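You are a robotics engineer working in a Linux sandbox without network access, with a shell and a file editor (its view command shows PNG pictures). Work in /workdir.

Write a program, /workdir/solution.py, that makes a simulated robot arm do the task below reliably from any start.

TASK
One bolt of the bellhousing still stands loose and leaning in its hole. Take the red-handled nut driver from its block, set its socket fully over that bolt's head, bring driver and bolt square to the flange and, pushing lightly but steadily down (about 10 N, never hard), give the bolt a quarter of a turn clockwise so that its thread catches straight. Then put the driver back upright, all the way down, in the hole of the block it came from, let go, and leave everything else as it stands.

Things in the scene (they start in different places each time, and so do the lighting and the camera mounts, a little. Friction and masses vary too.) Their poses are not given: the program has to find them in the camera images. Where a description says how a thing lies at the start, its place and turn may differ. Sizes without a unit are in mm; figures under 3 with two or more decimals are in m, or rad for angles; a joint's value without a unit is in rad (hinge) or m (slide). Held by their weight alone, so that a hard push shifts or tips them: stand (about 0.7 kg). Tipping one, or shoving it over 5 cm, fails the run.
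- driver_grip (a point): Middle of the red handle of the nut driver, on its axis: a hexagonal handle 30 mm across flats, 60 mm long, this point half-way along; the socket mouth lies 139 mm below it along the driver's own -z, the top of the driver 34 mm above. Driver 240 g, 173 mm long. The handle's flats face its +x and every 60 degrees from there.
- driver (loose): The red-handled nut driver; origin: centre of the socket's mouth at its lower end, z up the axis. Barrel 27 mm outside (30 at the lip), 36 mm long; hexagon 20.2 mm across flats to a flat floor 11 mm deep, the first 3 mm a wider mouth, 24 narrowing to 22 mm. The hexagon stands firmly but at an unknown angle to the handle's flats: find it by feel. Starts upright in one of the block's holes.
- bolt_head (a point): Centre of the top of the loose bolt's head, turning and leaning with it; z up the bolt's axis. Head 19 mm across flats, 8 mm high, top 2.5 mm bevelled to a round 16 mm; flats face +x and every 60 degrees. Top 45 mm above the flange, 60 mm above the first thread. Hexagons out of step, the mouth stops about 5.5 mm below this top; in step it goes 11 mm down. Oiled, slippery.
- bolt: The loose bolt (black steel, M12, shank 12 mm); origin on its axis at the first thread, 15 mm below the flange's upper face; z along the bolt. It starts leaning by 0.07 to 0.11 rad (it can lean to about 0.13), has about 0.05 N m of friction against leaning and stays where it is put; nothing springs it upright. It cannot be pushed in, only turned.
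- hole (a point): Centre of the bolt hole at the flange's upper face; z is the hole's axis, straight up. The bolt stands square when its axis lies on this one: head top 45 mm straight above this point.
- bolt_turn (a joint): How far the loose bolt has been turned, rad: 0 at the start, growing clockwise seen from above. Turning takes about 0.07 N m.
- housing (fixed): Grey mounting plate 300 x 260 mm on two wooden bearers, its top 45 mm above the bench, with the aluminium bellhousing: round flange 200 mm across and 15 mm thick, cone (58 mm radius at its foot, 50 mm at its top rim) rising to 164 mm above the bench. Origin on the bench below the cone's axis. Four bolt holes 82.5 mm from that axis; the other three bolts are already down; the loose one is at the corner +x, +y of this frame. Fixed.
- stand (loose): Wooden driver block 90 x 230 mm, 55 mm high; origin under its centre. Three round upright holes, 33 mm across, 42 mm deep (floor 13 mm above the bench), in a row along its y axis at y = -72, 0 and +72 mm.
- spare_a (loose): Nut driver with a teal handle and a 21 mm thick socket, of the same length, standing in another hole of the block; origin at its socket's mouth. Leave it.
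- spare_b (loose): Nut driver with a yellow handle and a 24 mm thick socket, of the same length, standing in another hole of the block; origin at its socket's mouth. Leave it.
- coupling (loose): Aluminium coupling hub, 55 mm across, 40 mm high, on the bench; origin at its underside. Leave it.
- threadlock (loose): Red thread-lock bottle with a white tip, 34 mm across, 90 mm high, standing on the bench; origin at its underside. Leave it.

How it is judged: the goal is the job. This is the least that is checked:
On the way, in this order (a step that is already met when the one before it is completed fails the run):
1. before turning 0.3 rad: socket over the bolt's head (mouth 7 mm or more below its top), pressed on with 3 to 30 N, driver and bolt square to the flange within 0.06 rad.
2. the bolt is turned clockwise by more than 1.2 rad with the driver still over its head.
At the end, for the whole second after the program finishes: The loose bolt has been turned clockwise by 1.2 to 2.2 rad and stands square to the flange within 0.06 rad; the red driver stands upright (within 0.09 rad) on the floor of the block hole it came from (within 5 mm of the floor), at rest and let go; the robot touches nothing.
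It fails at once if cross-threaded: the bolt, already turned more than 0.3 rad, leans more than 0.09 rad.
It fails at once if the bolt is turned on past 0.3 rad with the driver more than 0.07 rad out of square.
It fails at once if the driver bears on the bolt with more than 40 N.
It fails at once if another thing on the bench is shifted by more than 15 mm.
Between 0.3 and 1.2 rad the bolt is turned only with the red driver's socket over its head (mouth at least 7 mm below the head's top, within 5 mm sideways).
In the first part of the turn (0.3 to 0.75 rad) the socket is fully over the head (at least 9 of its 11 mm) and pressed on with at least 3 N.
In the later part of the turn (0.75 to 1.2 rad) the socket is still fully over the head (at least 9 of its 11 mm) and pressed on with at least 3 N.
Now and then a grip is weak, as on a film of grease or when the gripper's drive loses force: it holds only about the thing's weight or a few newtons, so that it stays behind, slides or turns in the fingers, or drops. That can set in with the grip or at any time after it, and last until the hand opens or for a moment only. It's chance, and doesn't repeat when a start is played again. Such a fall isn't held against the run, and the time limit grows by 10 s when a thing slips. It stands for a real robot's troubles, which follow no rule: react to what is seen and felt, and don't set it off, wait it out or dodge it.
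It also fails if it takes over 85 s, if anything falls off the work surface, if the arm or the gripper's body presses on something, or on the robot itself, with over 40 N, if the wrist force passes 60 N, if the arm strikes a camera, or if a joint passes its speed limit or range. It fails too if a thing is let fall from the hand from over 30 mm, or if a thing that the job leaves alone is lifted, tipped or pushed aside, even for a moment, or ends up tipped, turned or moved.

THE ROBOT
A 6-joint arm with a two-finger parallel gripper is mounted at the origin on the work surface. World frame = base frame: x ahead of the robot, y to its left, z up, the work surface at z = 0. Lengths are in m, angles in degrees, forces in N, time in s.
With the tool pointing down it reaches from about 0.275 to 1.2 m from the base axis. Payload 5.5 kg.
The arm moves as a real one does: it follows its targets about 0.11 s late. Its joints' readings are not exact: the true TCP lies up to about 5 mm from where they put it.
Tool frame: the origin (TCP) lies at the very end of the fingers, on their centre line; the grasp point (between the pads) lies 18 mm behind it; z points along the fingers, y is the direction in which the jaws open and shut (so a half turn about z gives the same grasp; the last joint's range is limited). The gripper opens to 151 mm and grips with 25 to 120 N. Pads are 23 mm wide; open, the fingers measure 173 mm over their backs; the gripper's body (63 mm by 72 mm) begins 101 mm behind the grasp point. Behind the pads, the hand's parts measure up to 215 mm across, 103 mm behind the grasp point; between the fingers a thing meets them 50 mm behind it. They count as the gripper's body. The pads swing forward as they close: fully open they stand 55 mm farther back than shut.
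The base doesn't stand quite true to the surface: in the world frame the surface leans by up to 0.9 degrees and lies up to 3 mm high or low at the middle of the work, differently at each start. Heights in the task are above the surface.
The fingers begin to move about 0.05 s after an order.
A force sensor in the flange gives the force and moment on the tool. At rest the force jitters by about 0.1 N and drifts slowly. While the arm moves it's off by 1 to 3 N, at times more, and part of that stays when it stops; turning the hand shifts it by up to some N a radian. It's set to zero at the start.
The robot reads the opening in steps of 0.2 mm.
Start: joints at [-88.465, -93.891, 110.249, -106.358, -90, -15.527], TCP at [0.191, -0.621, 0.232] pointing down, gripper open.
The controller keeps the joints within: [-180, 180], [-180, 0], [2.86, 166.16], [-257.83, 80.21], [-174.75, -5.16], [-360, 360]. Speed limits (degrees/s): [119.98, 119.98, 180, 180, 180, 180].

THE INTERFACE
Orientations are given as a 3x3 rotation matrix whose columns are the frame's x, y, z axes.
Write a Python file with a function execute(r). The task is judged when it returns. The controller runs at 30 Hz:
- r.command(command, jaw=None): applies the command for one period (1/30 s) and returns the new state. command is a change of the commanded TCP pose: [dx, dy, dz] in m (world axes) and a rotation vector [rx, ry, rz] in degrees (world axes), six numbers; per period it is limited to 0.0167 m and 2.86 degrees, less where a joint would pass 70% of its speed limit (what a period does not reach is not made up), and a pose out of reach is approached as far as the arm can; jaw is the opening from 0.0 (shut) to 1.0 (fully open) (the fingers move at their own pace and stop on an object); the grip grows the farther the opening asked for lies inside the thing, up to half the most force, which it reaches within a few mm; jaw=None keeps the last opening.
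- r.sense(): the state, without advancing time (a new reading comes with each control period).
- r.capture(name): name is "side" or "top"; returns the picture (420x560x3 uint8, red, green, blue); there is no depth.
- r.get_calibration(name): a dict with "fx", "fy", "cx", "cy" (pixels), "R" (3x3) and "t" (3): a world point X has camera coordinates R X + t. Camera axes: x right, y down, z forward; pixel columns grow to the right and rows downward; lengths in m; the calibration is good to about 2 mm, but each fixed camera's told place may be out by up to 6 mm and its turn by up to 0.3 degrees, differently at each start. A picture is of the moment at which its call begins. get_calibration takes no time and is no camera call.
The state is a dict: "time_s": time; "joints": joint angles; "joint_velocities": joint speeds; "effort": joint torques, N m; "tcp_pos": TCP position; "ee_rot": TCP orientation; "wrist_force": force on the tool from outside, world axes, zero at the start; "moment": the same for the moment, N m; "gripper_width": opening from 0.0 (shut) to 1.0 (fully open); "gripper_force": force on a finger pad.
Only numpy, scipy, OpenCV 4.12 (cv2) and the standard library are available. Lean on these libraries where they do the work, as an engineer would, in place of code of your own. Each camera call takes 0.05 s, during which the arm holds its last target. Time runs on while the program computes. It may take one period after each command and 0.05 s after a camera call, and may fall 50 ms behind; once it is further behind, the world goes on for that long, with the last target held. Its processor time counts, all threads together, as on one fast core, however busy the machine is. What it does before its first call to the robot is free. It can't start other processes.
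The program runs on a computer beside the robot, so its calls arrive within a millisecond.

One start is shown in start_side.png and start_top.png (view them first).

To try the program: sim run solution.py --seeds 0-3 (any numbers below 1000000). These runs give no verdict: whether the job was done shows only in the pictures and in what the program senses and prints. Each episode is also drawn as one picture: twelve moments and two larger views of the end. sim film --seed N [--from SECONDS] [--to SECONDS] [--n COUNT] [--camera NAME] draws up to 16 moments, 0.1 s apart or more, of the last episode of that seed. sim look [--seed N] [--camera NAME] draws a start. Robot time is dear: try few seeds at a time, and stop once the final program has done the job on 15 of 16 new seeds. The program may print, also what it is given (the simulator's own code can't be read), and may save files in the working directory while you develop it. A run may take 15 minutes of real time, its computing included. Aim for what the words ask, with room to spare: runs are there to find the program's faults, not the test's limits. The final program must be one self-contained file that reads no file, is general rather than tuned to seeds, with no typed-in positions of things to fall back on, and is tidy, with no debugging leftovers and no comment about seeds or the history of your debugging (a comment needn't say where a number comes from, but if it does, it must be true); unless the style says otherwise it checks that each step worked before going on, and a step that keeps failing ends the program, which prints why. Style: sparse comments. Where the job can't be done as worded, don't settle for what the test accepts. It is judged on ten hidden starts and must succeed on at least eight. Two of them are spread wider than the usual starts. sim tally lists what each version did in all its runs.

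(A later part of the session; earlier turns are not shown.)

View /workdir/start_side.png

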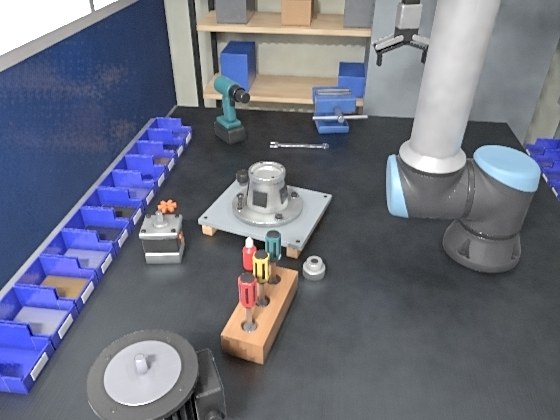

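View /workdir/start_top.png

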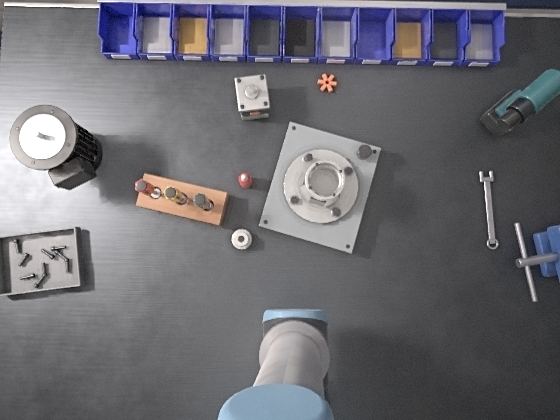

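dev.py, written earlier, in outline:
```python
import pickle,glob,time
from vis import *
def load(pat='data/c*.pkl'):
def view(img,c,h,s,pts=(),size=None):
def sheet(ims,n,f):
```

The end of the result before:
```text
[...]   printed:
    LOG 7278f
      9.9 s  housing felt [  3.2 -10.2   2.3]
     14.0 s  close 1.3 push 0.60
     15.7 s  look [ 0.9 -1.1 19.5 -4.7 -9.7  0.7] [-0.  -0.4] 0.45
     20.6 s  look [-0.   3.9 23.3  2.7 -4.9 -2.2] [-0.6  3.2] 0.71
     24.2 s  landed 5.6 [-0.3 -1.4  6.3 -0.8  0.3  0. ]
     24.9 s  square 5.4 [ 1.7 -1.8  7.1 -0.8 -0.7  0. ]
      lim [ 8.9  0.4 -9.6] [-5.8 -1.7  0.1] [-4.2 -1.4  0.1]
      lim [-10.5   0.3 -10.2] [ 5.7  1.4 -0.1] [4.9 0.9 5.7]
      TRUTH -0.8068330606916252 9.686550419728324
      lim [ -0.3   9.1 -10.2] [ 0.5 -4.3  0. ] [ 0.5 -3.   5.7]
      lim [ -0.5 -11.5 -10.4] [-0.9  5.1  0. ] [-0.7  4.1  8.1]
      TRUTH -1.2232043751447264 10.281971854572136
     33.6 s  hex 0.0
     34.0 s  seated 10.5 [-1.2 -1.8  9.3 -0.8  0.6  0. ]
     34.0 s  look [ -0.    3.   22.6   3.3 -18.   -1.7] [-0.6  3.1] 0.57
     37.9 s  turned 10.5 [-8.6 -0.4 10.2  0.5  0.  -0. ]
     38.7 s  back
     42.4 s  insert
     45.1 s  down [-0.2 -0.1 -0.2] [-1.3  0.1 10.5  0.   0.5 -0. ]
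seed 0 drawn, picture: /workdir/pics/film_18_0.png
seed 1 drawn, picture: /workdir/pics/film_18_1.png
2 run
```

```bash
cd /workdir; cat > pl.py <<'E'
import sys
from dev import *
L=pickle.load(open('logs/%s.pkl'%sys.argv[1],'rb'));log=L['log']
t0,t1=(float(sys.argv[2]),float(sys.argv[3])) if len(sys.argv)>2 else (0,999)
log=[l for l in log if t0<=l['time_s']<=t1]
g=lambda k:np.array([l[k] for l in log])
p=g('tcp_pos');yaw=np.degrees(np.unwrap(np.arctan2(-g('ee_rot')[:,1,1],-g('ee_rot')[:,0,1])))
plot(g('time_s'),[('F',g('wrist_force')),('M',g('moment')[:,:2]),('Mz',g('moment')[:,2]),('xy',(p[:,:2]-p[len(p)//2,:2])*1e3),('z',p[:,2]*1e3),('yaw',yaw),('grip,w',np.c_[g('gripper_force'),np.clip(g('gripper_width')*151,0,70)])],'p',g('tag'))
E
python3 pl.py 4a14d 22 39.7
```

View /workdir/pics/p.png

View /workdir/pics/film_18_0.png

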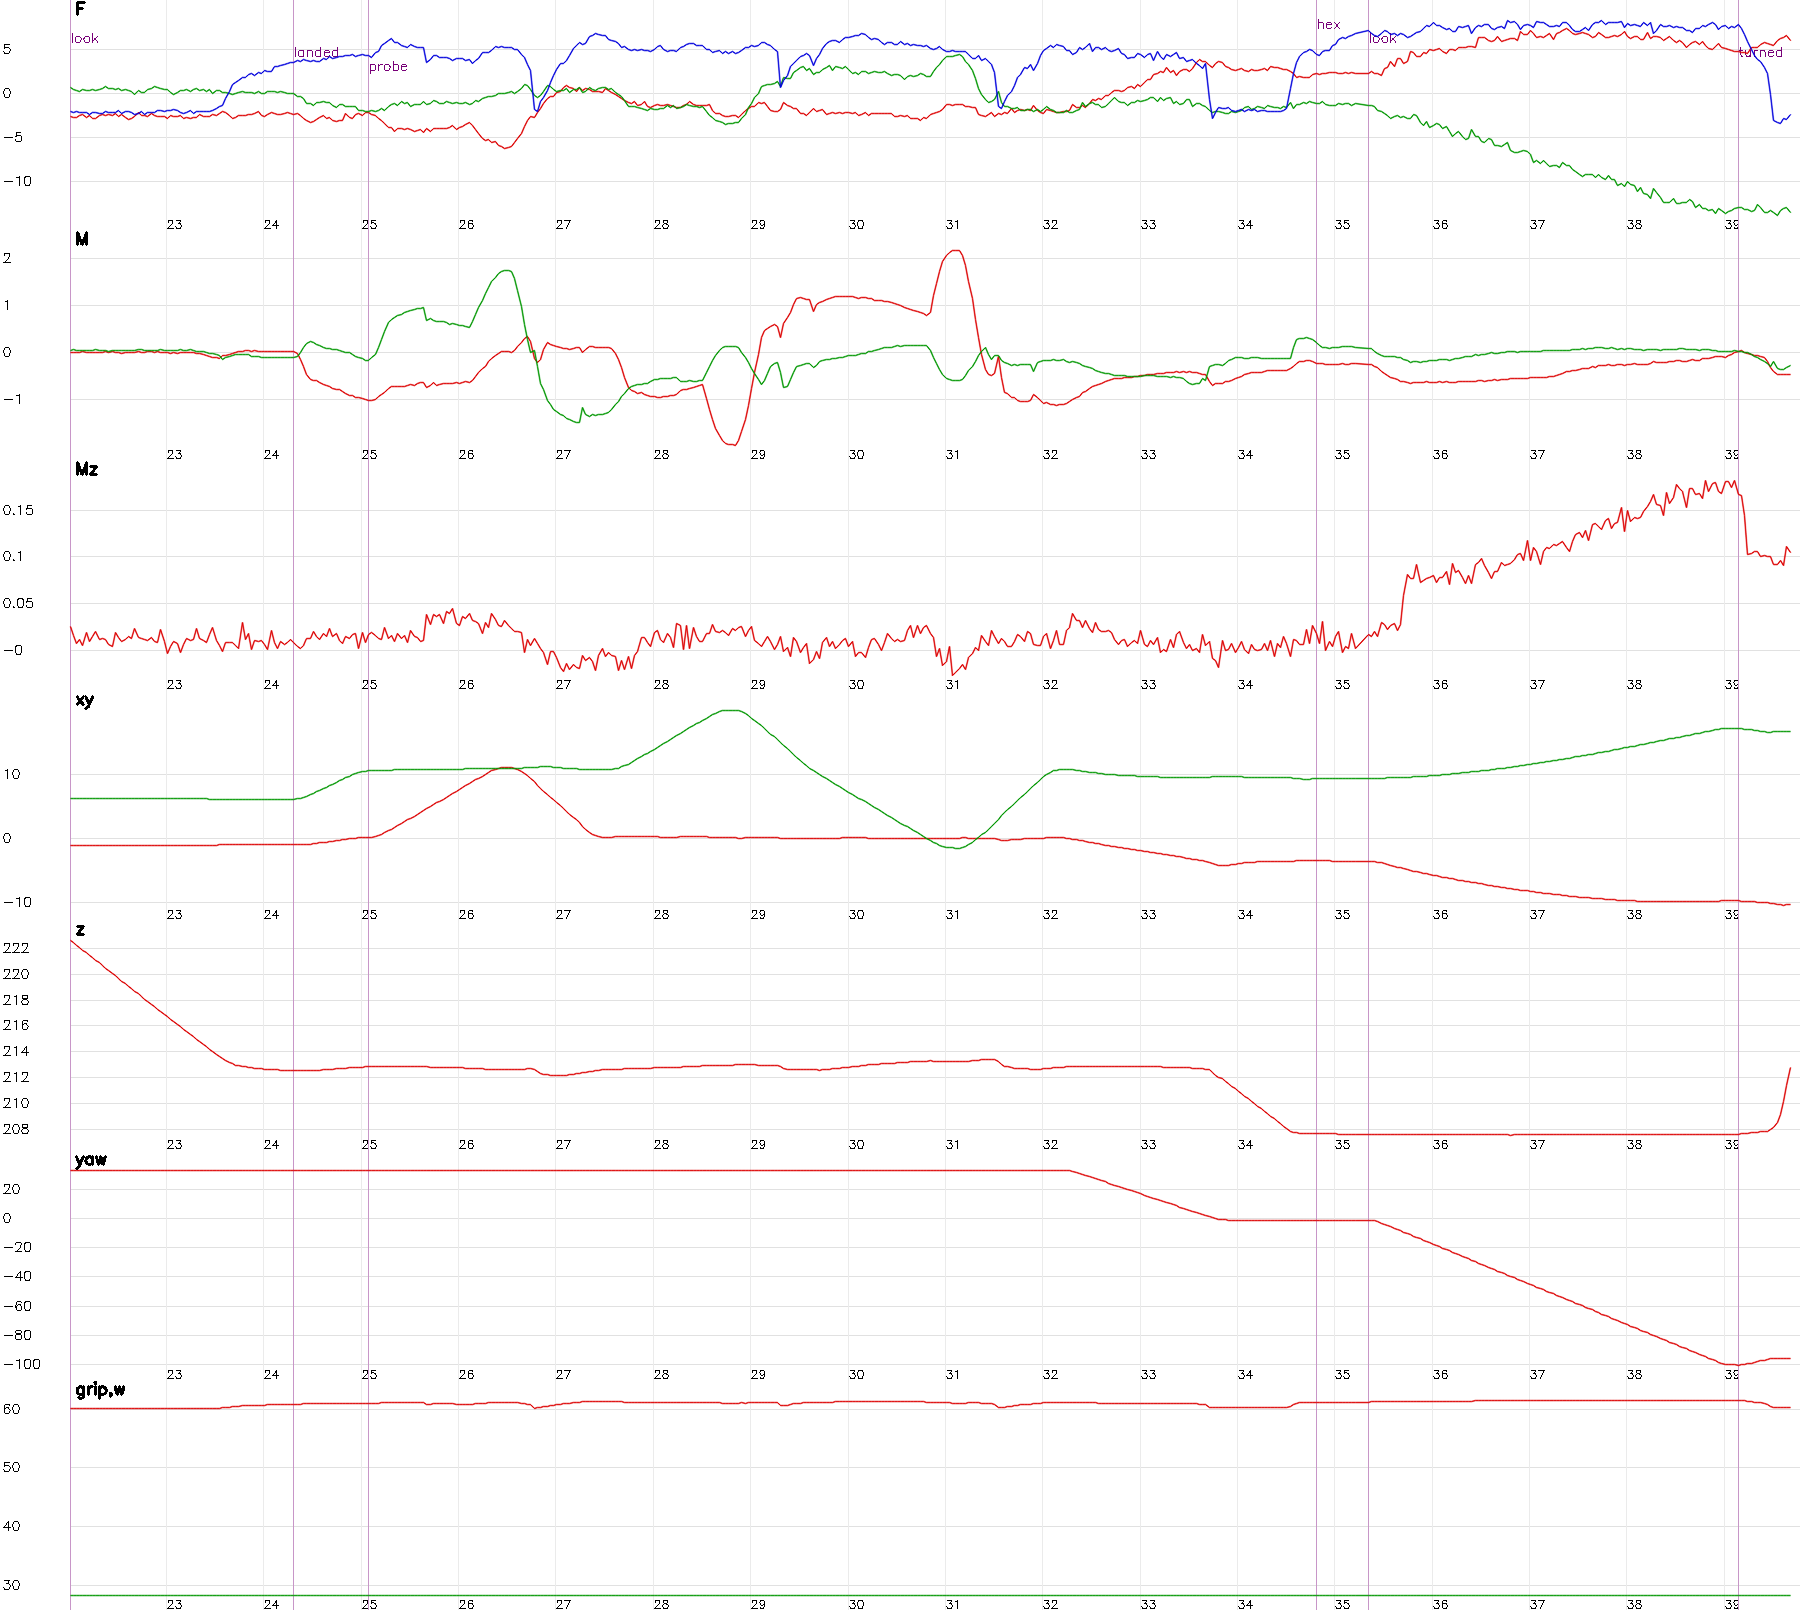

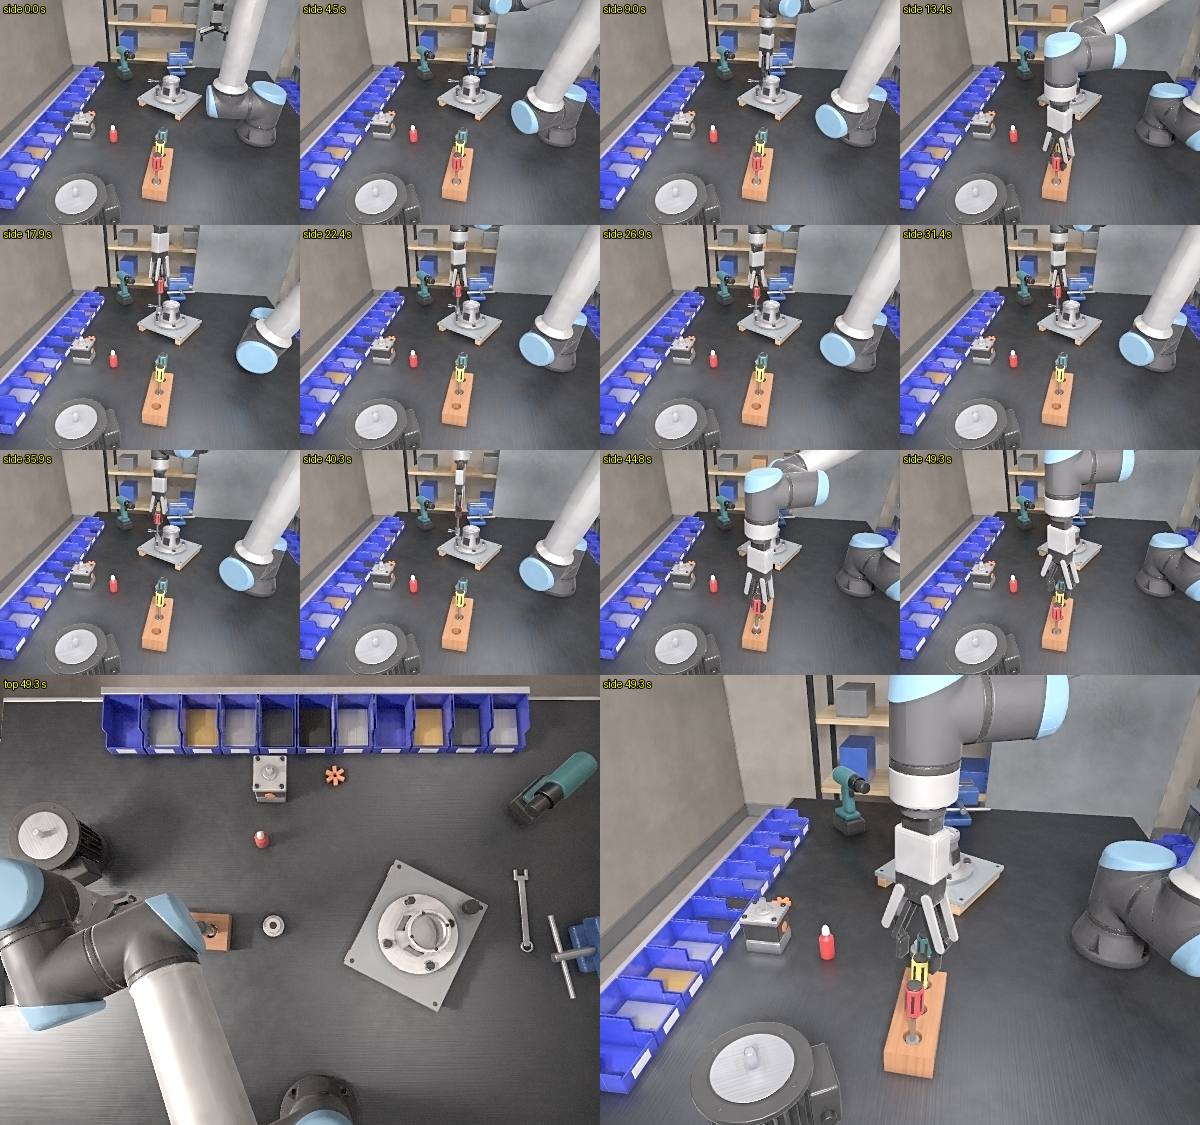

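```bash
cd /workdir; python3 pl.py 4a14d 12.3 15.6; cat > t10.py <<'E'
import sys
from dev import *
exec(open('solution.py').read())
np.set_printoptions(suppress=True,linewidth=200,precision=1)
_fo=fit_outlines
def fit_outlines(views,prior,sigma,start=None,reaches=(2.5,2,1.5)):
    x,s=_fo(views,prior,sigma,start,reaches);fit_outlines.last=(views,x);return x,s
ims=[]
for nm in sys.argv[1:]:
    L=pickle.load(open('logs/%s.pkl'%nm,'rb'))
    P=L['pics'];av=lambda ps:np.mean([p[3] for p in ps],0,dtype=np.float32)
    S=Scene({n:Camera.told(L['cal'][n]) for n in('top','side')},{'top':av(P[:3]),'side':av(P[3:6])})
    rim=L['notes'].get('rim')
    if rim is None: rim=place(S.housing,RIM)+{'4a14d':[-.0018,-.0069,.0016],'7278f':[.0032,-.0102,.0023]}[nm]
    S.adjust(rim)
    sh=[(av(P[i:i+2]),P[i][2]['tcp_pos'],P[i][2]['ee_rot']@TOOL_TO_HAND) for i in range(6,14,2)]
    g=GRIP;shift=np.zeros(2)
    for shots in (sh[:1],sh[1:3],sh[3:4]):
        g2,s2,q=fit_grip(S.cams['side'],S.images['side'],shots,g,[.0003,.005,.01,.01,.02,.003],shift);print(g2*1e3,s2*1e3,q)
        if len(shots)>1:g,shift=g2,s2
        views,x=fit_outlines.last;c=S.cams['side']
        for k,s in enumerate(shots):
            V=[views[k]]+([views[-1]] if k==len(shots)-1 else [])
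            ims.append(view(s[0],c.project(s[1]-.035*UP),50,9,[np.vstack([c.project(v[2](x)[0]) for v in V])])[:,230:670])
sheet(ims,4,'t')
E
python3 t10.py 4a14d 7278f
```

View /workdir/pics/p.png

View /workdir/pics/t.png

```text
[  0.1  -1.   22.8  -2.1 -23.8  -1.3] [-0.1  0.3] 0.5984848484848485
[-0.1  6.3 25.9  3.8 -2.5 -1.6] [0.4 2.2] 0.7606837606837606
[  0.    6.2  25.6  -0.1 -25.3  -1.5] [0.2 2.1] 0.6666666666666666
[  0.    0.8  21.6  -3.8 -18.1  -0.3] [-0.1  0. ] 0.45454545454545453
[-0.   3.8 23.2  2.7 -4.6 -2.2] [-0.5  3.3] 0.7094017094017094
[ -0.    2.7  22.5   3.3 -16.6  -1.8] [-0.5  3.2] 0.5681818181818182
```

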